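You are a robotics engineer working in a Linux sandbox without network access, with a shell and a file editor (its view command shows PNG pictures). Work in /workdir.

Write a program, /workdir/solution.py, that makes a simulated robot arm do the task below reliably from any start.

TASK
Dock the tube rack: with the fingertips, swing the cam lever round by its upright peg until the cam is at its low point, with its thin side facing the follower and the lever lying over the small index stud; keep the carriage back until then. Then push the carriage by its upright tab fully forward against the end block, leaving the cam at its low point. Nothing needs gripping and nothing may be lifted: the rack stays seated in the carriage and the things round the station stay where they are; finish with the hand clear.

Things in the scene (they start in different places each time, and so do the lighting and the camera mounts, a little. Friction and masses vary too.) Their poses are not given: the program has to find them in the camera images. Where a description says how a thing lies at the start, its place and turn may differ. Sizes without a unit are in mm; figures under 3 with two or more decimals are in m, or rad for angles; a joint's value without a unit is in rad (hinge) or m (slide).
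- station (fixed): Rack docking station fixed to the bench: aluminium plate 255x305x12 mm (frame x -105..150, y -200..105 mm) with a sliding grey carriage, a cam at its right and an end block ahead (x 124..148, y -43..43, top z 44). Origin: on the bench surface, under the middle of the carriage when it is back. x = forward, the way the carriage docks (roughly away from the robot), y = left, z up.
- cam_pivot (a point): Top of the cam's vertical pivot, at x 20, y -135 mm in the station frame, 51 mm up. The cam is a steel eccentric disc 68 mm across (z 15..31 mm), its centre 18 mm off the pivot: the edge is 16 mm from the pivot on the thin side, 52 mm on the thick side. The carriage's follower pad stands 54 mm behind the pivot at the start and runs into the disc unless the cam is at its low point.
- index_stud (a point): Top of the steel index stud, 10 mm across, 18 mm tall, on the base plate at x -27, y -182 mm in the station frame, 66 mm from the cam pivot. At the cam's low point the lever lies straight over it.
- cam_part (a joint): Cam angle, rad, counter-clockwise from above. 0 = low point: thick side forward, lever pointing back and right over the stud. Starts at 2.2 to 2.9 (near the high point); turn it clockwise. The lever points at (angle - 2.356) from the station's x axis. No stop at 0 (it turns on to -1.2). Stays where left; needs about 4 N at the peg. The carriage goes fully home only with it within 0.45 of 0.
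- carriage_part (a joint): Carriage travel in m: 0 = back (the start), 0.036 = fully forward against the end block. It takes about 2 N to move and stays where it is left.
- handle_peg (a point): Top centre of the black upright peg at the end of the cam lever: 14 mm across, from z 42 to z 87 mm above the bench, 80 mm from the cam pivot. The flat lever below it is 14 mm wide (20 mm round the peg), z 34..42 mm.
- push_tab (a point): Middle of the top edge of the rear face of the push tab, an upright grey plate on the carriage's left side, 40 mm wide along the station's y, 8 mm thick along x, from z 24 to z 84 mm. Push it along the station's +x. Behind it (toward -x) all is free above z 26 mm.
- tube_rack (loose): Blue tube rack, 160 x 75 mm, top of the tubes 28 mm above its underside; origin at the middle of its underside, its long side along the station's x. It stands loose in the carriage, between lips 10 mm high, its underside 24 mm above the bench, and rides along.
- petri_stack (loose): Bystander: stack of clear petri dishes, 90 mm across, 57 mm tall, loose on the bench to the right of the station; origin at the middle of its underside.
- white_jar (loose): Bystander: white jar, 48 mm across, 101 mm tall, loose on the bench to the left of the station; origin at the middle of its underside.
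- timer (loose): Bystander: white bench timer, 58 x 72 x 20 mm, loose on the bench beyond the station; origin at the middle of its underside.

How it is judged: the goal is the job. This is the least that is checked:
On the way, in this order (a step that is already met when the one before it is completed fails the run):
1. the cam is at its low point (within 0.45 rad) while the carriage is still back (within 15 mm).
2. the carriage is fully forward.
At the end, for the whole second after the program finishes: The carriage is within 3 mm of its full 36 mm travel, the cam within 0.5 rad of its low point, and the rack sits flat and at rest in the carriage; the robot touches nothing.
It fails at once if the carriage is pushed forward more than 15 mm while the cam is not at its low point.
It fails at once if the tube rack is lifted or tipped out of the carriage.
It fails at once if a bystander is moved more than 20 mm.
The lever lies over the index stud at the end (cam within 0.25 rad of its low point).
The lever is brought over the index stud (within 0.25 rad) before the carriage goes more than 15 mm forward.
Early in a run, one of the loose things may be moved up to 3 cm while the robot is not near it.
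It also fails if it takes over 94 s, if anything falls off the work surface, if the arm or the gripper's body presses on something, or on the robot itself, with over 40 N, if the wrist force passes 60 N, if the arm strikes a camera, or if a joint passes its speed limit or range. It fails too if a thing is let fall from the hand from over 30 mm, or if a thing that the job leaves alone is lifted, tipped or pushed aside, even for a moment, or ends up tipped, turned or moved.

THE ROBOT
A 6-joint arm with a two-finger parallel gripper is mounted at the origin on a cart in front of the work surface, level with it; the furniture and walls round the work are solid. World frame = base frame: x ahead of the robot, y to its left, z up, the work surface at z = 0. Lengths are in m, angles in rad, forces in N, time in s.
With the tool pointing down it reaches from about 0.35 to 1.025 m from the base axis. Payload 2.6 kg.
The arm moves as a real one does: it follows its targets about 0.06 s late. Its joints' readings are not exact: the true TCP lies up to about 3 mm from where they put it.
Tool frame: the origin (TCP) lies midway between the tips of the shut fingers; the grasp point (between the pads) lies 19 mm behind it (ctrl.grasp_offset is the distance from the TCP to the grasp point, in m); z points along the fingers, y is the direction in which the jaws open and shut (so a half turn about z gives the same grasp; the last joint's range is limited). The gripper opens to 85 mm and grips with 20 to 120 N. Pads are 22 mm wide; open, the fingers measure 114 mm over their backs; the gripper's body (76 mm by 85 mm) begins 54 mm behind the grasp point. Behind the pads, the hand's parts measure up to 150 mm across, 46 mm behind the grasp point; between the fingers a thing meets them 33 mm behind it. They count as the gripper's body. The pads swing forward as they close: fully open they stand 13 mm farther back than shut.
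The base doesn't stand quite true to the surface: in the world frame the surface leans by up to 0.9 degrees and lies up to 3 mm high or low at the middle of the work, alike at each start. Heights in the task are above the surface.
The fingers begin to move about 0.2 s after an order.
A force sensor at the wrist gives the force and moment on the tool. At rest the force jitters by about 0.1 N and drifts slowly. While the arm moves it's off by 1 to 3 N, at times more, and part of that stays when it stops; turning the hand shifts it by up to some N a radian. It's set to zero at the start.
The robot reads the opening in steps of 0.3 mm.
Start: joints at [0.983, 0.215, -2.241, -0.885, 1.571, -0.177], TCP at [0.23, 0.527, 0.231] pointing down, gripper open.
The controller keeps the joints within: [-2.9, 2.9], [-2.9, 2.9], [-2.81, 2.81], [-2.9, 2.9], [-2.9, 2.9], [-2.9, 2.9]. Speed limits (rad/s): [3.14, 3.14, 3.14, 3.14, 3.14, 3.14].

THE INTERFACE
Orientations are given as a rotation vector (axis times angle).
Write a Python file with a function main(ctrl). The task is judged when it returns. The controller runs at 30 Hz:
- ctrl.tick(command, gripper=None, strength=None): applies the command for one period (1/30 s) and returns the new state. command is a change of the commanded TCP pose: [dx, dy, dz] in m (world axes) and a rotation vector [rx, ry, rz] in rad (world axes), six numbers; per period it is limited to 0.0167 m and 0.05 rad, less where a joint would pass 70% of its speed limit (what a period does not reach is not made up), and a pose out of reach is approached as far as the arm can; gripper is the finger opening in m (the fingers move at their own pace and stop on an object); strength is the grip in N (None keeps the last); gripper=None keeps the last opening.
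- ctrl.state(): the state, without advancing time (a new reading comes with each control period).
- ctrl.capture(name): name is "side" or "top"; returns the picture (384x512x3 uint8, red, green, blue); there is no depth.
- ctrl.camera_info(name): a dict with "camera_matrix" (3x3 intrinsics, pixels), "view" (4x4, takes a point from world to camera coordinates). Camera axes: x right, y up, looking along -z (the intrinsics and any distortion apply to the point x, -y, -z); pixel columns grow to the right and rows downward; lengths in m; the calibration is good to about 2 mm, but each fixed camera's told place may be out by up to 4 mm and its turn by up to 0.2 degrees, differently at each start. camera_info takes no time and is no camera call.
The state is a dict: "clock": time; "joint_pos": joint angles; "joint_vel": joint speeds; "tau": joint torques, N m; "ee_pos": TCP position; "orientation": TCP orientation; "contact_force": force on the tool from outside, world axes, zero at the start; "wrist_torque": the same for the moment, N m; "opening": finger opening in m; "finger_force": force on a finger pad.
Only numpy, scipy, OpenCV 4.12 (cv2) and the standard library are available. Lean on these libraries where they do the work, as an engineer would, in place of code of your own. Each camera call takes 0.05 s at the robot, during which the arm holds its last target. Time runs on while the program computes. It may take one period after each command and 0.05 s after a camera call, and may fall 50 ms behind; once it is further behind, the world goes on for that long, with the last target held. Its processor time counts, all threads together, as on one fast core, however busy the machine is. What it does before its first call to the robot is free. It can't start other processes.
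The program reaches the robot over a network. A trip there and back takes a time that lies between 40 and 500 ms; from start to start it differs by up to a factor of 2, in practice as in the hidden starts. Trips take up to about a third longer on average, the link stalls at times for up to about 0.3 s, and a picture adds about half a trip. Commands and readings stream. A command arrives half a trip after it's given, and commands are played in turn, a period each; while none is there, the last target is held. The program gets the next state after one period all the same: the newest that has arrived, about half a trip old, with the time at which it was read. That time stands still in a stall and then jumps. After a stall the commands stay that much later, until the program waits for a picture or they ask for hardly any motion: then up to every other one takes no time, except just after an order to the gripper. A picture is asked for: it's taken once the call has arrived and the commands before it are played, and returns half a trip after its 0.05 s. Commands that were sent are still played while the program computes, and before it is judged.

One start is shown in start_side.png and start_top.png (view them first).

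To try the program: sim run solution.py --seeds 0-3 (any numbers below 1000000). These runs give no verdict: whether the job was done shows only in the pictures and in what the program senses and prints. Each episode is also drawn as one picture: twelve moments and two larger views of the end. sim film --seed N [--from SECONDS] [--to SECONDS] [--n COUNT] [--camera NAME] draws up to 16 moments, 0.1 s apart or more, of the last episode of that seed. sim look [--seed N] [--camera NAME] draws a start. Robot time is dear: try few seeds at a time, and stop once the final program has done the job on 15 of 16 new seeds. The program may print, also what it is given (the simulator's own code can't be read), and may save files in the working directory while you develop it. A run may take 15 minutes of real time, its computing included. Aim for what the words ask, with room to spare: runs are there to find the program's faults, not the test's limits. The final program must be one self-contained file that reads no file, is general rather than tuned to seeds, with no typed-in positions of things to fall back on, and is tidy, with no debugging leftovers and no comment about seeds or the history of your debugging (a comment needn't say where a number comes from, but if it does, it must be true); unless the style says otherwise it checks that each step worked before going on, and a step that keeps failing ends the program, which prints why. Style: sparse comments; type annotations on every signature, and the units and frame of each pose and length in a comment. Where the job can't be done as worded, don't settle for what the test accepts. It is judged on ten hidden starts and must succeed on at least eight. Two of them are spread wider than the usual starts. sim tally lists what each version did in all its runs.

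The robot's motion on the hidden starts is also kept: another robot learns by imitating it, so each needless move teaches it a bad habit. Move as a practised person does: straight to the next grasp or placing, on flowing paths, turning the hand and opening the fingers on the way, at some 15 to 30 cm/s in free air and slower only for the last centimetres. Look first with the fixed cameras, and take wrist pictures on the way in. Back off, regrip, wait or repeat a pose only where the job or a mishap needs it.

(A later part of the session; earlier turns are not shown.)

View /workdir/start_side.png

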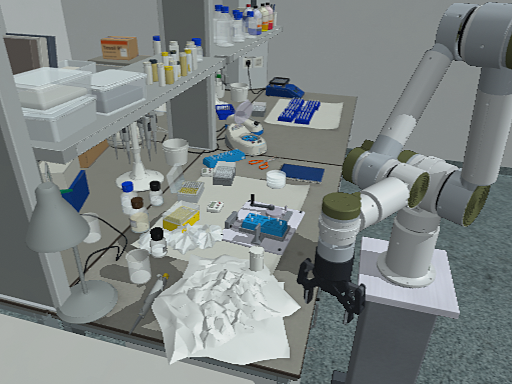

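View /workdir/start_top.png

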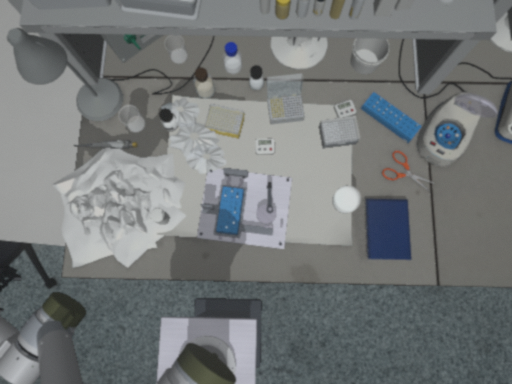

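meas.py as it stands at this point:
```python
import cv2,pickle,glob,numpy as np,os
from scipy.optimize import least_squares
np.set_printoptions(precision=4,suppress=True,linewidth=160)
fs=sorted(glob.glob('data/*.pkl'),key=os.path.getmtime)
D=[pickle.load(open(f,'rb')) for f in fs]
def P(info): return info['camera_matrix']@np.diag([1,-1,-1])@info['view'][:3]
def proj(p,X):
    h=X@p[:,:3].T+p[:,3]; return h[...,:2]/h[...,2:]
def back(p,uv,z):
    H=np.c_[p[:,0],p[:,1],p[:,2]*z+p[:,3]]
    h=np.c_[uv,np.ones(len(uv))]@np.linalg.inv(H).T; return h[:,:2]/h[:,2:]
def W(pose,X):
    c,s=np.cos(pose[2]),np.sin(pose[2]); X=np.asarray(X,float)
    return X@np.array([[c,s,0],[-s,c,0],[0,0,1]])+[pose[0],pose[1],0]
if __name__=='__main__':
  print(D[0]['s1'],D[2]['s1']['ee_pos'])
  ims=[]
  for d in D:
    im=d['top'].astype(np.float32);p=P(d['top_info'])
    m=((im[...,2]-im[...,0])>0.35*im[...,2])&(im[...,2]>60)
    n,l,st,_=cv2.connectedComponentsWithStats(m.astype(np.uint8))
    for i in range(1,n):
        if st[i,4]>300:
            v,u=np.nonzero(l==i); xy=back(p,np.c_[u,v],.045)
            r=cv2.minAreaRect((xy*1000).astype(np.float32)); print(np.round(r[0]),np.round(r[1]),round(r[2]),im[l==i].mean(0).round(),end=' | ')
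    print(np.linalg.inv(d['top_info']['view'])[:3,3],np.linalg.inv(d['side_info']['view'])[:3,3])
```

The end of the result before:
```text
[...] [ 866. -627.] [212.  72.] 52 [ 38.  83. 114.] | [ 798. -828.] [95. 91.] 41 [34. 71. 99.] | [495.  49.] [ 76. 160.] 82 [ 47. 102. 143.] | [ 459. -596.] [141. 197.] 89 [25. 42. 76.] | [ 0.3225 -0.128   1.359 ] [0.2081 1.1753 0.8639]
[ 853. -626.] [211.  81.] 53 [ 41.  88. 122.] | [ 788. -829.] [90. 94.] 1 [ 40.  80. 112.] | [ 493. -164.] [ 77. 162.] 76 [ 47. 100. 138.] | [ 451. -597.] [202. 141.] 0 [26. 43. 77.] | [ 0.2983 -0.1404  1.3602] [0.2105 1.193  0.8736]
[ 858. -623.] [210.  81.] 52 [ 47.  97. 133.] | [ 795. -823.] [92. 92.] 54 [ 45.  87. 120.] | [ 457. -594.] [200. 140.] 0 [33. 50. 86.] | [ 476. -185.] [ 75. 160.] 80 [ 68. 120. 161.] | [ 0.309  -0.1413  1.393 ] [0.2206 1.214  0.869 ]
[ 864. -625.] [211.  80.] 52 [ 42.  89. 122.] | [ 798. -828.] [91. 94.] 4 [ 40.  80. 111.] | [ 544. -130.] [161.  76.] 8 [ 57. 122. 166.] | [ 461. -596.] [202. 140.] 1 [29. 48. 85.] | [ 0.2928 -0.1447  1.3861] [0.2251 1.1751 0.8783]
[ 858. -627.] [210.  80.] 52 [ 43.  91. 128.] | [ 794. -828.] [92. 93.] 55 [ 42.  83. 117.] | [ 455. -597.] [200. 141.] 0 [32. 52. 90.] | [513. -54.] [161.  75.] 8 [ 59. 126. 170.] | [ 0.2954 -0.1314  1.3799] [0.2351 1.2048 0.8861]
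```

```bash
cd /workdir; cat > meas2.py <<'E'
from meas import *
from scipy.ndimage import map_coordinates
def rackpose(d):
    im=d['top'].astype(np.float32);p=P(d['top_info'])
    m=((im[...,2]-im[...,0])>0.35*im[...,2])&(im[...,2]>60)
    n,l,st,_=cv2.connectedComponentsWithStats(m.astype(np.uint8))
    for i in range(1,n):
        if st[i,4]>300:
            v,u=np.nonzero(l==i); xy=back(p,np.c_[u,v],.045)
            w,V=np.linalg.eigh(np.cov(xy.T)); sz=np.sqrt(12*w)
            if abs(sz[1]-.16)<.02 and abs(sz[0]-.075)<.015:
                a=V[:,1]*np.sign(V[0,1]); return np.r_[xy.mean(0),np.arctan2(a[1],a[0])]
def spot(im):
    g=np.log(im.astype(np.float32).mean(2)+10)
    return cv2.morphologyEx(cv2.GaussianBlur(g,(0,0),.7),cv2.MORPH_BLACKHAT,np.ones((7,7),np.uint8))
def cen(r,uv,R=3):
    u,v=np.round(uv).astype(int); w=r[v-R:v+R+1,u-R:u+R+1]; j,i=np.unravel_index(w.argmax(),w.shape); u+=i-R;v+=j-R
    w=r[v-2:v+3,u-2:u+3]; pk=w[2,2]; w=np.maximum(w-.4*pk,0); g=np.arange(-2,3)
    return np.array([u+w.sum(0)@g/w.sum(),v+w.sum(1)@g/w.sum()]),pk
S0=np.array([[.138,.093,.014],[.138,-.188,.014],[-.093,.093,.014],[-.093,-.188,.014]])
poses=[]
for d in D:
    po=rackpose(d); c,s=np.cos(po[2]),np.sin(po[2]); out=[]
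    for n in('top','side'):
        p=P(d[n+'_info']); r=spot(d[n]); uv=proj(p,W(po,S0)); 
        o=[cen(r,q) for q in uv]; xy=back(p,np.array([a for a,b in o]),.014)
        loc=(xy-po[:2])@np.array([[c,-s],[s,c]]); out.append((xy,np.array([b for a,b in o])))
        if __name__=='__main__':print(n,((loc-S0[:,:2])*1000).round(1).ravel(),out[-1][1].round(2))
    xy,pk=out[0]; f=least_squares(lambda q:((W(q,S0)[:,:2]-xy)*(pk>.3)[:,None]).ravel()*1000,po,loss='cauchy'); poses.append(f.x)
    if __name__=='__main__':print('   ',f.x,f.fun.round(1))
if __name__=='__main__':
  ims=[]
  for z in(.012,.045,.084):
    X,Y=np.meshgrid(np.arange(170,-130,-.5)/1e3,np.arange(130,-230,-.5)/1e3,indexing='ij');A=0
    for d,po in zip(D,poses):
        uv=proj(P(d['top_info']),W(po,np.stack([X,Y,0*X+z],-1))).astype(np.float32)
        A=A+cv2.remap(d['top'],uv[...,0],uv[...,1],cv2.INTER_CUBIC)/len(D)
    A=(A[...,::-1]*1.2).clip(0,255).astype(np.uint8).copy()
    for x in range(-100,170,50): cv2.line(A,(0,(170-x)*2),(10,(170-x)*2),(0,0,255)); cv2.putText(A,str(x),(12,(170-x)*2+4),0,.4,(0,0,255))
    for y in range(-200,130,50): cv2.line(A,((130-y)*2,0),((130-y)*2,10),(0,0,255)); cv2.putText(A,str(y),((130-y)*2-8,22),0,.4,(0,0,255))
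    for x,y in((20,-135),(-27,-182),(0,0),(150,105),(150,-200),(-105,105),(-105,-200)): cv2.circle(A,((130-y)*2,(170-x)*2),2,(0,0,255),-1)
    ims.append(A)
  cv2.imwrite('avg.png',np.hstack(ims))
E
python3 meas2.py
```

View /workdir/avg.png

```text
top [ 0.2 -2.2 -0.4  3.8  4.5 -2.2  4.3  3.6] [0.26 0.39 0.37 0.34]
side [ -0.   -6.6   0.1  -4.8   4.2 -11.    3.8  -7.1] [0.87 0.94 0.98 0.88]
    [ 0.5426 -0.0309  0.2407] [-0.   0.   0.5  0.  -9.1  0.2 -3.3 -4.4]
top [ 0.8 -3.8  1.3  2.7  4.7 -3.   5.5  2.4] [0.46 0.44 0.35 0.39]
side [-2.9  8.6  4.4 -7.2  3.5  7.1  5.3 12.8] [0.81 2.38 0.93 0.73]
    [ 0.5879 -0.1281 -0.2022] [ 0.5  6.4  0.1 -0.2 -3.7  5.3 -4.2 -0.2]
top [ 1.7 -5.2 -1.1  0.4  5.  -2.5  2.7  2.5] [0.33 0.36 0.38 0.38]
side [ 3.2 -9.9  0.4 -7.8  6.  -9.2  2.3 -8.2] [1.07 1.18 1.33 0.93]
    [ 0.4959 -0.1411  0.053 ] [ 0.2  5.2  3.5 -0.3 -3.   2.2 -0.2 -2.7]
top [-0.  -2.5  1.7  3.5  3.9 -4.5  5.8  1.4] [0.33 0.34 0.4  0.4 ]
side [-12.8   8.3 -15.5  24.5  -4.9   4.   -0.7   5.5] [1.4  2.54 1.28 0.93]
    [ 0.4763 -0.0059 -0.239 ] [ 0.3  5.7  0.2 -0.5 -3.6  6.  -3.9  0. ]
top [-1.4 -3.7  0.3  3.   4.5 -3.4  4.4  2.9] [0.33 0.35 0.42 0.38]
side [ 0.8  4.2 -3.6 22.   8.2  0.5 10.7  3.8] [0.77 1.58 1.19 0.9 ]
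    [ 0.5132 -0.0966 -0.2222] [ 5.4  2.6  0.1 -3.1  0.   5.4 -3.5 -0.2]
top [-0.4 -2.5  1.2  3.1  3.5 -3.6  4.6  1. ] [0.28 0.28 0.27 0.29]
side [ -1.2  -3.2 -23.   18.4   2.6  -3.1   3.5  -3.1] [1.01 2.34 1.4  1.1 ]
    [ 0.5074 -0.2139 -0.0655] [ 0.  0. -0. -0. -0.  0. -0. -0.]
top [-1.5 -2.7  1.2  4.5  3.5 -3.9  4.9  2.4] [0.34 0.39 0.39 0.4 ]
side [ 0.  -1.5  3.   3.2  5.  -4.7  7.8 -3.7] [1.41 1.24 1.37 1.32]
    [ 0.4402 -0.1033 -0.1184] [ 4.6  3.2  0.2 -3.6 -0.1  5.7 -3.2 -0.2]
top [-0.1 -2.9  0.2  3.   3.7 -2.8  4.3  2.6] [0.37 0.39 0.36 0.35]
side [ -1.   -1.2 -13.   18.8   3.1  -2.    5.   -1.1] [1.4  2.02 1.33 0.92]
    [ 0.4937  0.0509 -0.1335] [ 0.3  5.6  0.2 -0.3 -3.6  5.3 -3.9 -0.1]
top [-0.9 -3.6  0.9  2.1  3.7 -4.6  4.5  1.4] [0.5  0.5  0.44 0.39]
side [ 14.1  -0.1  26.9 -15.   18.5  -4.   -2.1  21. ] [0.65 1.12 0.57 0.4 ]
    [ 0.4935 -0.1641 -0.2424] [ 4.   2.5  0.1 -2.5 -0.   5.2 -3.1 -0.2]
top [-0.4 -2.7  0.6  3.5  3.2 -3.3  4.4  2.5] [0.3  0.41 0.32 0.4 ]
side [ -3.6   4.6   3.5 -28.3   3.1   1.6   4.6   5. ] [0.5  0.96 0.82 0.56]
    [ 0.4769 -0.1839 -0.1832] [ 3.2  3.2  0.2 -2.5 -0.2  5.2 -3.3 -0.1]
top [-0.4 -2.4  1.4  3.5  3.3 -3.3  5.7  2.2] [0.36 0.35 0.43 0.41]
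side [-5.9 14.7 -3.  23.6  1.7  9.2  4.3 13.4] [1.02 0.71 1.08 0.93]
    [ 0.5438 -0.132   0.1348] [ 0.3  0.4  0.2 -5.7 -3.3  0.  -4.2 -5.7]
top [ 0.4 -4.1  0.1  2.3  4.9 -3.1  4.2  2.6] [0.36 0.33 0.36 0.37]
side [  0.  -12.8   0.4 -13.4 -16.4   4.2   2.2 -12.7] [0.89 0.75 0.12 0.78]
    [ 0.5129 -0.0509  0.1427] [ 0.2  6.3  0.4 -0.1 -4.3  5.5 -3.7 -0.2]
```

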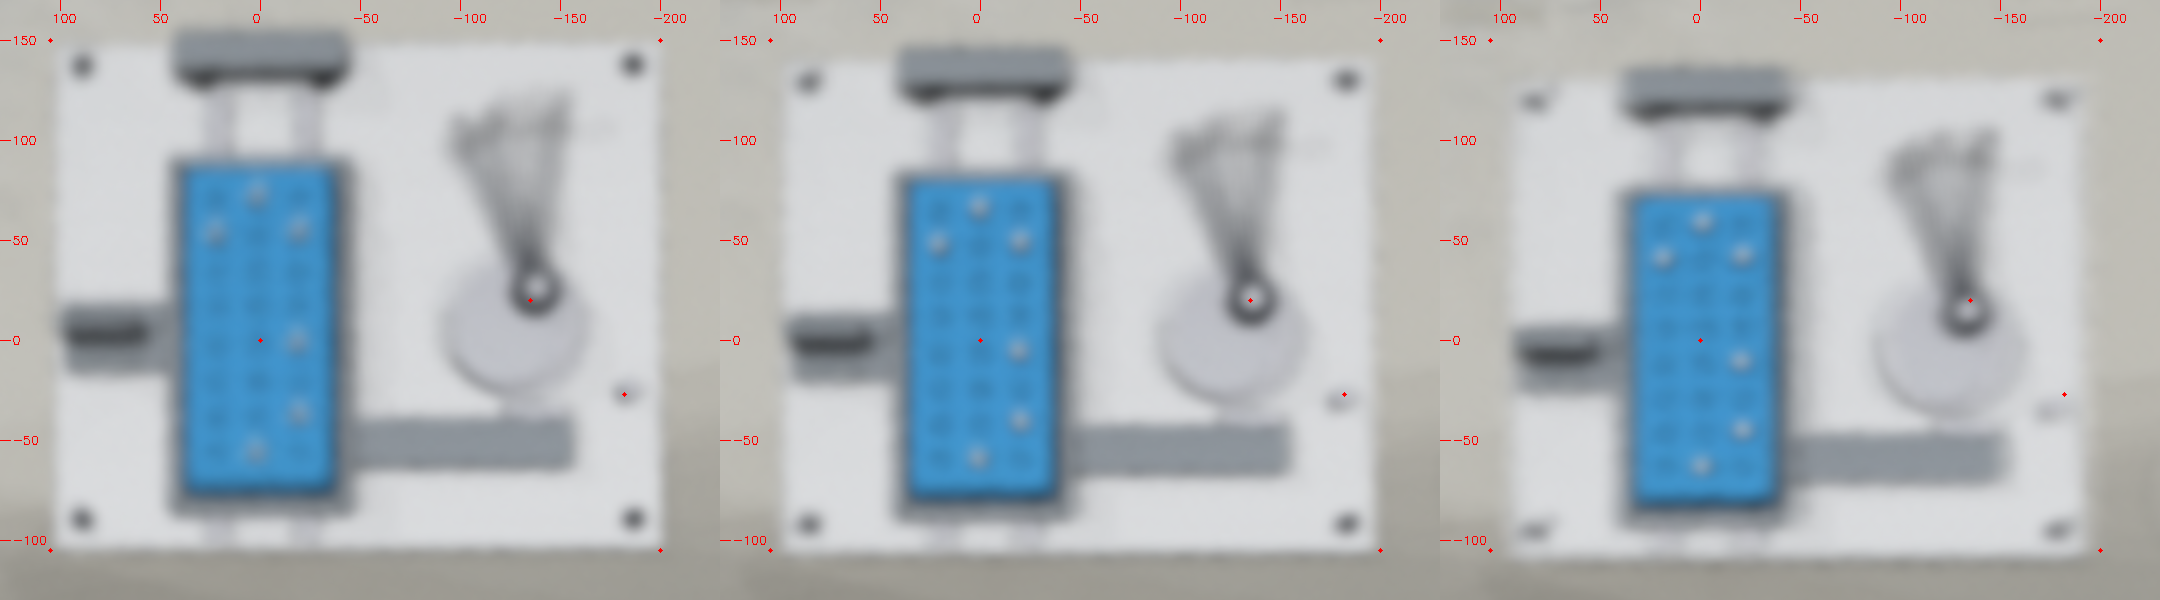

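```bash
cd /workdir; sed -i 's/^S0=.*/S0=np.array([[.136,.091,.014],[.136,-.186,.014],[-.091,.091,.014],[-.091,-.186,.014]])/; s/pk>.3/pk>.2/' meas2.py; python3 meas2.py | grep '^    '; cat > meas3.py <<'E'
from meas2 import *
# per-camera pose, then average on the plane x=const (top cam) and y=const (side cam)
sp=[]
for d,po in zip(D,poses):
    p=P(d['side_info']); r=spot(d['side']); uv=proj(p,W(po,S0)); o=[cen(r,q,4) for q in uv]; xy=back(p,np.array([a for a,b in o]),.014)
    f=least_squares(lambda q:((W(np.r_[q,po[2]],S0)[:,:2]-xy)[[0,2,3]]).ravel()*1000,po[:2],loss='cauchy',f_scale=2); sp.append(np.r_[f.x,po[2]]); print((f.x-po[:2])*1000,f.fun.round(1))
ims=[]
for y in(.055,.075,.095):
    Z,X=np.meshgrid(np.arange(110,-10,-.25)/1e3,np.arange(60,-60,-.25)/1e3,indexing='ij');A=0
    for d,po in zip(D,sp):
        uv=proj(P(d['side_info']),W(po,np.stack([X,0*X+y,Z],-1))).astype(np.float32)
        A=A+cv2.remap(d['side'],uv[...,0],uv[...,1],cv2.INTER_CUBIC)/len(D)
    A=(A[...,::-1]*1.2).clip(0,255).astype(np.uint8).copy()
    for x in range(-20,30,10):
      for z in (24,54,84): cv2.circle(A,((60-x)*4,(110-z)*4),2,(0,0,255) if x else (0,255,0),-1)
    ims.append(A)
for z in(.084,):
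    X,Y=np.meshgrid(np.arange(60,-60,-.25)/1e3,np.arange(130,10,-.25)/1e3,indexing='ij');A=0
    for d,po in zip(D,poses):
        uv=proj(P(d['top_info']),W(po,np.stack([X,Y,0*X+z],-1))).astype(np.float32)
        A=A+cv2.remap(d['top'],uv[...,0],uv[...,1],cv2.INTER_CUBIC)/len(D)
    A=(A[...,::-1]*1.2).clip(0,255).astype(np.uint8).copy()
    for x in range(-20,30,10):
      for y in (55,75,95): cv2.circle(A,((130-y)*4,(60-x)*4),2,(0,0,255) if x else (0,255,0),-1)
    ims.append(A)
cv2.imwrite('avg2.png',np.hstack(ims))
E
python3 meas3.py
```

View /workdir/avg2.png

View /workdir/avg.png

```text
    [ 0.5478 -0.0306  0.2234] [-0.   0.7  0.7 -1.2 -0.4  1.  -0.1 -0.8]
    [ 0.5898 -0.1305 -0.2043] [ 0.2  2.1  0.  -0.4  0.1  0.6 -0.3 -0.8]
    [ 0.4962 -0.1419  0.0428] [-0.3  0.9 -0.1 -0.6  0.4  0.5  0.1 -0.6]
    [ 0.4783 -0.0088 -0.2429] [ 0.   0.8 -0.1 -1.2  0.2  1.  -0.1 -0.8]
    [ 0.5125 -0.0973 -0.2125] [ 1.8  1.9 -0.1 -0.5 -0.2  1.7 -0.2 -0.6]
    [ 0.5093 -0.2148 -0.0601] [-0.1  0.5 -0.3 -1.1  0.   0.4  0.3 -0.2]
    [ 0.4393 -0.1039 -0.1066] [ 0.6  2.6 -0.2 -0.6 -0.5  2.   0.1 -0.3]
    [ 0.4955  0.0484 -0.1351] [ 0.   1.1 -0.  -0.7  0.1  0.6 -0.1 -0.7]
    [ 0.4929 -0.1656 -0.2341] [ 0.5  0.8 -0.3 -0.8 -0.1  0.8 -0.  -1.3]
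    [ 0.4765 -0.1852 -0.1751] [-0.1  1.6 -0.1 -0.7  0.2  1.   0.  -0.8]
    [ 0.5453 -0.1293  0.1388] [-0.3  1.3  0.2 -0.6  0.2  0.6 -0.1 -0.9]
    [ 0.5147 -0.0535  0.1441] [ 0.1  1.6  0.1 -0.8 -0.3  1.   0.1 -0.7]
[ 1.6835 -9.2702] [ 0.9 -4.2 -0.4  0.4 -0.4  0.5]
[ 0.8453 10.5139] [ 2.1 -0.4 -0.1  1.  -1.4 -0.5]
[ 1.0239 -7.0099] [-1.1 -1.4  0.   0.   1.   3.1]
[-6.5619  9.3674] [ 3.2 -3.5  0.  -0.1 -1.4  2.9]
[4.6636 1.3042] [ 2.6 -4.1  0.  -0.  -1.9  1. ]
[-1.1073 -1.1449] [-0.3 -0.  -0.2 -1.3  0.6  2.7]
[ 1.6661 -2.9494] [ 0.6 -1.4 -0.2  0.  -0.4  3.1]
[-0.3098 -0.0872] [ 0.4 -0.7  0.3 -0.3 -0.7  2.9]
[15.0974 -3.4278] [ 0.1 -2.4  0.4  0.2 -0.6  4. ]
[0.0094 4.087 ] [ 1.8 -2.2 -0.5  0.3 -0.6  0.9]
[-3.5282 12.1454] [ 3.9 -2.8 -0.2  0.6 -0.7  0.4]
[  0.6436 -10.1797] [ -0.2   0.1 -20.1  -3.6   0.4   4.6]
```

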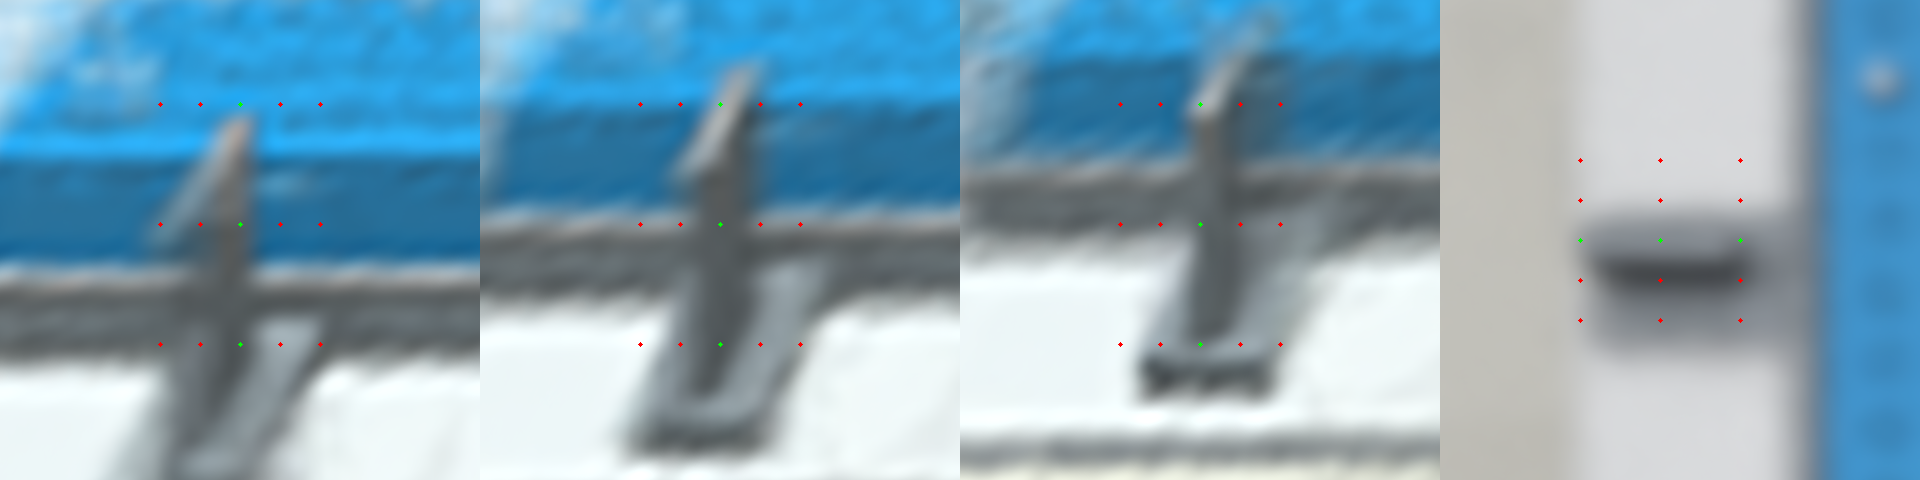

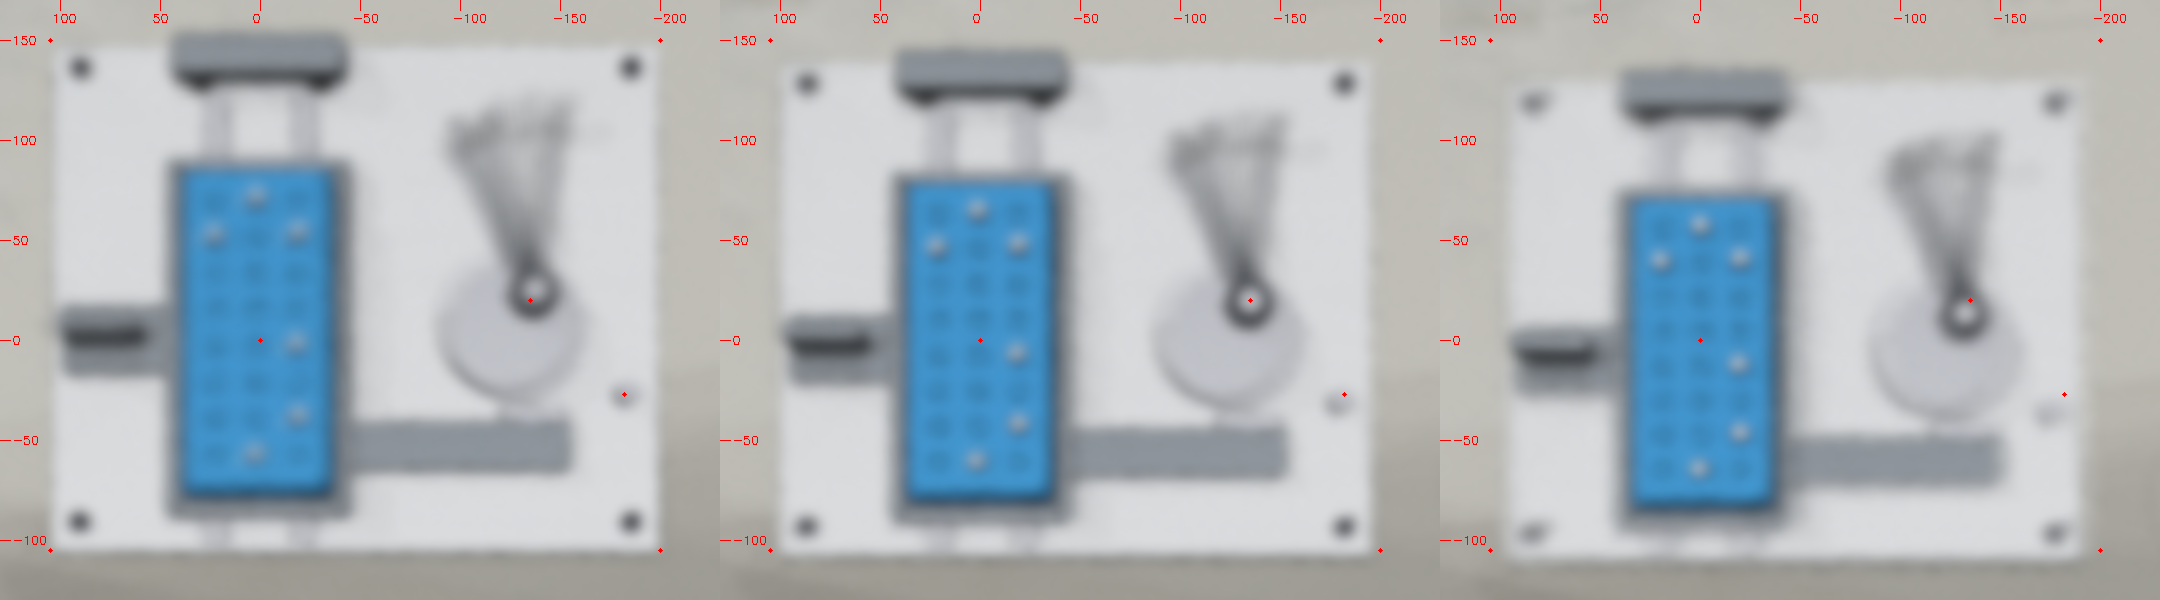

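```bash
cd /workdir; cat > solution.py <<'E'
"""Dock the tube rack: swing the cam lever onto its index stud, then push the carriage home.

Lengths are in m, angles in rad, forces in N, times in s. Frames: "world" is the robot's base
frame; "station" has its origin on the bench under the carriage, x forward, y left, z up.
A hand pose is [x, y, z, yaw] of the TCP, fingers down, yaw being the heading of the tool's x axis.
"""
from dataclasses import dataclass
from typing import Any

import cv2
import numpy as np
from scipy.ndimage import map_coordinates
from scipy.optimize import minimize
from scipy.spatial.transform import Rotation

Array = np.ndarray

# Station geometry: m, station frame, carriage back.
SCREWS = np.array([[x, y, 0.014] for x in (0.136, -0.091) for y in (0.090, -0.185)])
PIVOT = np.array([0.020, -0.135, 0.0])
TAB = np.array([-0.004, 0.075, 0.0])  # middle of the rear face, in plan
RACK_SIZE = np.array([0.075, 0.160])
RACK_TOP = 0.045
LEVER_RADIUS, LEVER_TOP = 0.080, 0.042
PEG_RADIUS, PEG_TOP = 0.007, 0.087
TRAVEL = 0.036
LEVER_AT_LOW = -2.356  # rad from the station's x axis

# Hand: m; heights are of the TCP in the station frame.
FINGER_BACK = 0.009  # from the TCP to the back of a shut fingertip
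PUSH_Z = 0.064
CLEAR_Z = 0.130
STANDOFF = 0.016

DT = 1 / 30
FREE_SPEED, SWING_SPEED, PUSH_SPEED, TOUCH_SPEED = 0.28, 0.10, 0.05, 0.04  # m/s
ACCEL = 0.6  # m/s^2
YAW_SPEED = 1.3  # rad/s


class Failure(Exception):
    """A step that could not be completed."""


def heading(angle: float | Array) -> Array:
    """Horizontal unit vector(s) at `angle` rad from the x axis."""
    return np.stack([np.cos(angle), np.sin(angle), np.zeros_like(angle)], axis=-1)


def up(height: float | Array) -> Array:
    """Vertical vector(s) of `height` m."""
    return np.multiply.outer(height, [0.0, 0.0, 1.0])


@dataclass
class Station:
    origin: Array  # m, world
    yaw: float  # rad, world

    def to_world(self, points: Array) -> Array:
        """Points in m, station frame -> world."""
        c, s = np.cos(self.yaw), np.sin(self.yaw)
        return points @ np.array([[c, s, 0], [-s, c, 0], [0, 0, 1]]) + self.origin

    def poses_to_world(self, poses: Array) -> Array:
        """Hand poses (m, rad), station frame -> world."""
        return np.concatenate([self.to_world(poses[..., :3]), poses[..., 3:] + self.yaw], axis=-1)


class View:
    """One calibrated picture."""

    def __init__(self, ctrl: Any, name: str) -> None:
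        self.rgb = ctrl.capture(name).astype(np.float32)
        info = ctrl.camera_info(name)
        view = np.asarray(info["view"])
        self.matrix = np.asarray(info["camera_matrix"]) @ np.diag([1, -1, -1]) @ view[:3]
        self.eye = np.linalg.inv(view)[:3, 3]  # m, world
        self.shade = np.log(self.rgb.mean(axis=2) + 10)

    def sample(self, image: Array, points: Array, order: int = 1) -> Array:
        """Values of `image` where the points (m, world) appear."""
        u, v, w = np.moveaxis(points @ self.matrix[:, :3].T + self.matrix[:, 3], -1, 0)
        return map_coordinates(image, [v / w, u / w], order=order, mode="nearest", prefilter=False)

    def on_plane(self, pixels: Array, height: float) -> Array:
        """The xy (m, world) of (column, row) pixels that lie at z = `height` m."""
        m = self.matrix
        plane = np.column_stack([m[:, 0], m[:, 1], m[:, 2] * height + m[:, 3]])
        return cv2.perspectiveTransform(pixels[None].astype(float), np.linalg.inv(plane))[0]

    def dark_spots(self) -> Array:
        """Contrast of dark marks a few pixels across."""
        smooth = cv2.GaussianBlur(self.shade, (0, 0), 0.7)
        return cv2.morphologyEx(smooth, cv2.MORPH_BLACKHAT, np.ones((7, 7), np.uint8))

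    def blue(self) -> Array:
        red, blue = self.rgb[..., 0], self.rgb[..., 2]
        return (blue - red > 0.35 * blue) & (blue > 40)


def find_racks(top: View) -> list[Station]:
    """Poses (world) of the blue things that have the size of the rack."""
    count, labels, stats, _ = cv2.connectedComponentsWithStats(top.blue().astype(np.uint8))
    racks = []
    for label in range(1, count):
        if stats[label, cv2.CC_STAT_AREA] < 300:
            continue
        xy = top.on_plane(np.argwhere(labels == label)[:, ::-1], RACK_TOP)
        variances, axes = np.linalg.eigh(np.cov(xy.T))
        if np.all(np.abs(np.sqrt(12 * variances) - RACK_SIZE) < 0.025):
            racks.append(Station(np.append(xy.mean(axis=0), 0), np.arctan(axes[1, 1] / axes[0, 1])))
    return racks


def fit_screws(view: View, guess: Station, reach: float, turn: float) -> tuple[Station, Array]:
    """Fit the plate's screws within `reach` m and `turn` rad of the guess; also their contrasts."""
    spots = np.sqrt(view.dark_spots())
    steps = np.arange(-reach, reach + 1e-6, 0.002)
    shifts = np.stack(np.meshgrid(steps, steps, [0.0]), axis=-1).reshape(-1, 1, 3)
    yaws = guess.yaw + np.arange(-turn, turn + 1e-6, 0.01)
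    scores = np.array([view.sample(spots, Station(guess.origin, yaw).to_world(SCREWS) + shifts).sum(axis=1)
                       for yaw in yaws])
    i, j = np.unravel_index(scores.argmax(), scores.shape)

    def nudged(p: Array) -> Station:
        return Station(guess.origin + shifts[j, 0] + [p[0], p[1], 0], yaws[i] + 5 * turn / max(turn, 1e-9) * p[2])

    def cost(p: Array) -> float:
        return -view.sample(spots, nudged(p).to_world(SCREWS), order=3).sum()

    simplex = np.vstack([np.zeros(3), 0.001 * np.eye(3)])
    best = nudged(minimize(cost, simplex[0], method="Nelder-Mead",
                           options={"initial_simplex": simplex, "xatol": 1e-4, "fatol": 1e-3}).x)
    return best, view.sample(spots, best.to_world(SCREWS)) ** 2


def find_station(top: View) -> Station:
    fits = [fit_screws(top, rack, 0.016, 0.06) for rack in find_racks(top)]
    fits = [fit for fit in fits if np.sum(fit[1] > 0.12) >= 3]
    if not fits:
        raise Failure("the station is not to be seen")
    return max(fits, key=lambda fit: fit[1].sum())[0]


def find_cam(top: View, station: Station) -> tuple[float, float]:
    """The cam angle (rad, 0 = low point), and the contrast of the lever found there."""
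    cams = np.arange(-1.3, 3.3, 0.01)
    along = heading(cams + LEVER_AT_LOW)[:, None]
    across = heading(cams + LEVER_AT_LOW + np.pi / 2)[:, None]
    lever = along * np.linspace(0.025, LEVER_RADIUS, 12)[:, None] + up(LEVER_TOP)
    peg = along * LEVER_RADIUS + up(np.linspace(LEVER_TOP, PEG_TOP, 6)[1:])
    spine = PIVOT + np.concatenate([lever, peg], axis=1)
    left, middle, right = (top.sample(top.shade, station.to_world(spine + side * across))
                           for side in (0.017, 0, -0.017))
    contrast = (np.minimum(left, right) - middle).mean(axis=1)
    return float(cams[contrast.argmax()]), float(contrast.max())


def bezier(*knots: Array) -> Array:
    """Dense points on the Bezier curve of the given control points, in their units and frame."""
    t = np.linspace(0, 1, 200)[:, None, None]
    points = np.asarray(knots, dtype=float)[None]
    while points.shape[1] > 1:
        points = (1 - t) * points[:, :-1] + t * points[:, 1:]
    return points[:, 0]


def schedule(legs: list[tuple[Array, float]], end_speed: float = 0.0) -> Array:
    """One hand pose per period along the legs, each (poses in m and rad, top speed in m/s)."""
    poses = np.vstack([legs[0][0][:1]] + [leg[1:] for leg, _ in legs])
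    caps = np.concatenate([np.full(len(leg) - 1, speed) for leg, speed in legs])
    steps = np.diff(poses, axis=0)
    lengths = np.maximum(np.linalg.norm(steps[:, :3], axis=1), 1e-9)
    caps = np.minimum(caps, YAW_SPEED * lengths / np.maximum(np.abs(steps[:, 3]), 1e-9))
    bends = np.linalg.norm(np.diff(steps[:, :3] / lengths[:, None], axis=0), axis=1) / lengths[1:]
    inner = np.minimum(np.minimum(caps[:-1], caps[1:]), np.sqrt(ACCEL / np.maximum(bends, 1e-9)))
    limits = np.concatenate([[0], inner, [end_speed]]) ** 2
    gain = 2 * ACCEL * np.concatenate([[0], np.cumsum(lengths)])
    rising = np.minimum.accumulate(limits - gain) + gain
    falling = np.minimum.accumulate((limits + gain)[::-1])[::-1] - gain
    speeds = np.sqrt(np.maximum(np.minimum(rising, falling), 0))
    times = np.concatenate([[0], np.cumsum(2 * lengths / (speeds[:-1] + speeds[1:]))])
    ticks = np.linspace(0, times[-1], int(np.ceil(times[-1] / DT)) + 1)[1:]
    return np.column_stack([np.interp(ticks, times, column) for column in poses.T])


class Hand:
    """Streams hand poses (m, rad, world) to the controller."""

    def __init__(self, ctrl: Any) -> None:
        self.ctrl = ctrl
        self.state = ctrl.state()
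        self.attitude = Rotation.from_rotvec(self.state["orientation"])
        x_axis = self.attitude.apply([1, 0, 0])
        self.pose = np.append(self.state["ee_pos"], np.arctan2(x_axis[1], x_axis[0]))

    def step(self, pose: Array) -> None:
        down = Rotation.from_euler("xz", [np.pi, pose[3]])
        turn = (down * self.attitude.inv()).as_rotvec()
        turn[:2] = np.clip(turn[:2], -0.002, 0.002)
        self.state = self.ctrl.tick(np.concatenate([pose[:3] - self.pose[:3], turn]), gripper=0.0, strength=30.0)
        self.attitude = Rotation.from_rotvec(turn) * self.attitude
        self.pose = pose.copy()

    def follow(self, poses: Array) -> None:
        for pose in poses:
            self.step(pose)


def behind_peg(cam: float | Array, gap: float = 0.0) -> Array:
    """Hand pose (m, rad, station) that has a fingertip's back `gap` m anticlockwise of the peg."""
    lever = np.asarray(cam + LEVER_AT_LOW)
    offset = (PEG_RADIUS + FINGER_BACK + gap) * heading(lever + np.pi / 2)
    position = PIVOT + LEVER_RADIUS * heading(lever) + offset + up(PUSH_Z)
    return np.concatenate([position, lever[..., None]], axis=-1)


def behind_tab(travel: float) -> Array:
    """Hand pose (m, rad, station) that touches the tab when the carriage is `travel` m forward."""
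    return np.append(TAB + [travel - FINGER_BACK, 0, PUSH_Z], -np.pi / 2)


def raised(pose: Array, height: float) -> Array:
    """The pose (m, rad) moved to z = `height` m."""
    return np.array([pose[0], pose[1], height, pose[3]])


def main(ctrl: Any) -> None:
    top = View(ctrl, "top")
    station = find_station(top)
    cam, contrast = find_cam(top, station)
    print(station, cam, contrast)
    hand = Hand(ctrl)
    W = station.poses_to_world
    entry = behind_peg(cam, STANDOFF)
    far = behind_peg(cam, 0.05)
    legs = [(bezier(hand.pose, W(raised(behind_peg(cam, 0.09), 0.22)), W(raised(far, PUSH_Z + 0.01)), W(entry)), FREE_SPEED),
            (W(np.linspace(entry, behind_peg(cam), 20)), TOUCH_SPEED),
            (W(behind_peg(np.linspace(cam, 0, 200))), SWING_SPEED)]
    hand.follow(schedule(legs))
    View(ctrl, "top"); View(ctrl, "side")
    wait = behind_tab(-STANDOFF)
    off = behind_peg(0.0, 0.015)
    mid = W(raised((off + wait) / 2, CLEAR_Z + 0.01))
    legs = [(bezier(hand.pose, W(raised(off, PUSH_Z + 0.01)), W(raised(behind_peg(0.0, 0.03), 0.20)), W(raised(behind_tab(-0.04), 0.17)), W(behind_tab(-0.04)), W(wait)), FREE_SPEED)]
    hand.follow(schedule(legs))
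    top = View(ctrl, "top"); View(ctrl, "side")
    print(find_cam(top, station))
    hand.follow(schedule([(np.linspace(hand.pose, W(behind_tab(TRAVEL - 0.010)), 50), PUSH_SPEED)], 0.005))
    fwd = heading(station.yaw)
    for _ in range(150):
        hand.step(hand.pose + np.append(fwd, 0) * 0.005 * DT)
        if -hand.state["contact_force"] @ fwd > 12:
            break
    for _ in range(20):
        hand.step(hand.pose)
    back = hand.pose - np.append(fwd, 0) * 0.03
    hand.follow(schedule([(bezier(hand.pose, back, raised(back, 0.16)), FREE_SPEED)]))
    View(ctrl, "top"); View(ctrl, "side")
E
cat > mkdev.py <<'E'
import sys
src=open('solution.py').read()
extra=open(sys.argv[1]).read() if len(sys.argv)>1 else ''
open('dev.py','w').write(src+'\n'+extra+'''
_main=main
class _Rec:
    def __init__(s,c): s.c=c; s.log=[]; s.pics=[]; s.s0=c.state()
    def __getattr__(s,n): return getattr(s.c,n)
    def tick(s,cmd,**k):
        st=s.c.tick(cmd,**k); s.log.append((np.array(cmd),st)); return st
    def capture(s,n):
        im=s.c.capture(n); s.pics.append((n,im,s.c.camera_info(n),len(s.log),s.c.state())); return im
def main(ctrl):
    import pickle
    r=_Rec(ctrl)
    try: _main(r)
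    finally:
        tag='%08x'%(int(abs(np.array(ctrl.camera_info('top')['view']).sum())*1e7)%2**32)
        pickle.dump(dict(log=r.log,pics=r.pics,s0=r.s0),open('runs/%s.pkl'%tag,'wb')); print('tag',tag)
''')
E
mkdir -p runs; cat > offl.py <<'E'
from meas import *
import solution as S,time
class C:
    def __init__(s,d): s.d=d
    def capture(s,n): return s.d[n]
    def camera_info(s,n): return s.d[n+'_info']
for d in D:
    t=time.time();top=S.View(C(d),'top');st=S.find_station(top);cam=S.find_cam(top,st);t=time.time()-t
    side=S.View(C(d),'side'); s2,c=S.fit_screws(side,st,.02,0.)
    print(st.origin,round(st.yaw,4),np.round(cam,2),S.fit_screws(top,st,.004,.01)[1].round(2),round(t,3),((s2.origin-st.origin)*1e3).round(1),c.round(2))
E
python3 offl.py
```

```text
[ 0.5478 -0.0305  0.    ] 0.2239 [2.59 0.86] [0.25 0.36 0.37 0.32] 0.017 [ 1.7 -7.3  0. ] [0.75 0.87 0.94 0.82]
[ 0.5899 -0.131   0.    ] -0.2058 [2.39 0.86] [0.43 0.41 0.33 0.37] 0.012 [-0.7 10.9  0. ] [0.69 1.8  0.91 0.45]
[ 0.4961 -0.1419  0.    ] 0.0428 [2.74 1.03] [0.3  0.35 0.35 0.36] 0.012 [ 1.  -6.5  0. ] [0.87 1.12 1.14 0.6 ]
[ 0.4783 -0.0087  0.    ] -0.2432 [2.59 1.11] [0.32 0.32 0.37 0.39] 0.011 [-6.9 10.4  0. ] [1.03 2.38 1.12 0.65]
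[ 0.5122 -0.0978  0.    ] -0.2126 [2.83 1.13] [0.31 0.32 0.38 0.35] 0.011 [4.9 3.2 0. ] [0.59 1.48 1.07 0.63]
[ 0.5093 -0.2147  0.    ] -0.0596 [2.7  0.77] [0.27 0.27 0.27 0.28] 0.012 [-1.7 -0.8  0. ] [0.89 0.74 1.18 0.91]
[ 0.4393 -0.1047  0.    ] -0.1078 [2.25 1.03] [0.31 0.36 0.37 0.37] 0.011 [ 1.9 -1.6  0. ] [1.19 1.01 1.28 0.97]
[0.4955 0.0484 0.    ] -0.1356 [2.76 1.12] [0.35 0.37 0.34 0.34] 0.012 [-0.9  0.2  0. ] [1.12 1.61 1.15 0.63]
[ 0.4929 -0.1654  0.    ] -0.2349 [2.88 1.05] [0.49 0.48 0.42 0.37] 0.011 [15.6 -3.8  0. ] [0.62 1.07 0.68 0.45]
[ 0.4765 -0.1854  0.    ] -0.176 [2.53 0.74] [0.29 0.38 0.31 0.38] 0.013 [-0.5  4.6  0. ] [0.46 0.6  0.77 0.44]
[ 0.5452 -0.1293  0.    ] 0.1383 [2.23 1.19] [0.33 0.33 0.42 0.37] 0.011 [-4.6 14.2  0. ] [0.77 0.6  1.01 0.67]
[ 0.5147 -0.0538  0.    ] 0.1441 [2.28 1.14] [0.33 0.31 0.36 0.34] 0.012 [  1.1 -12.4   0. ] [0.73 0.7  0.   0.69]
```

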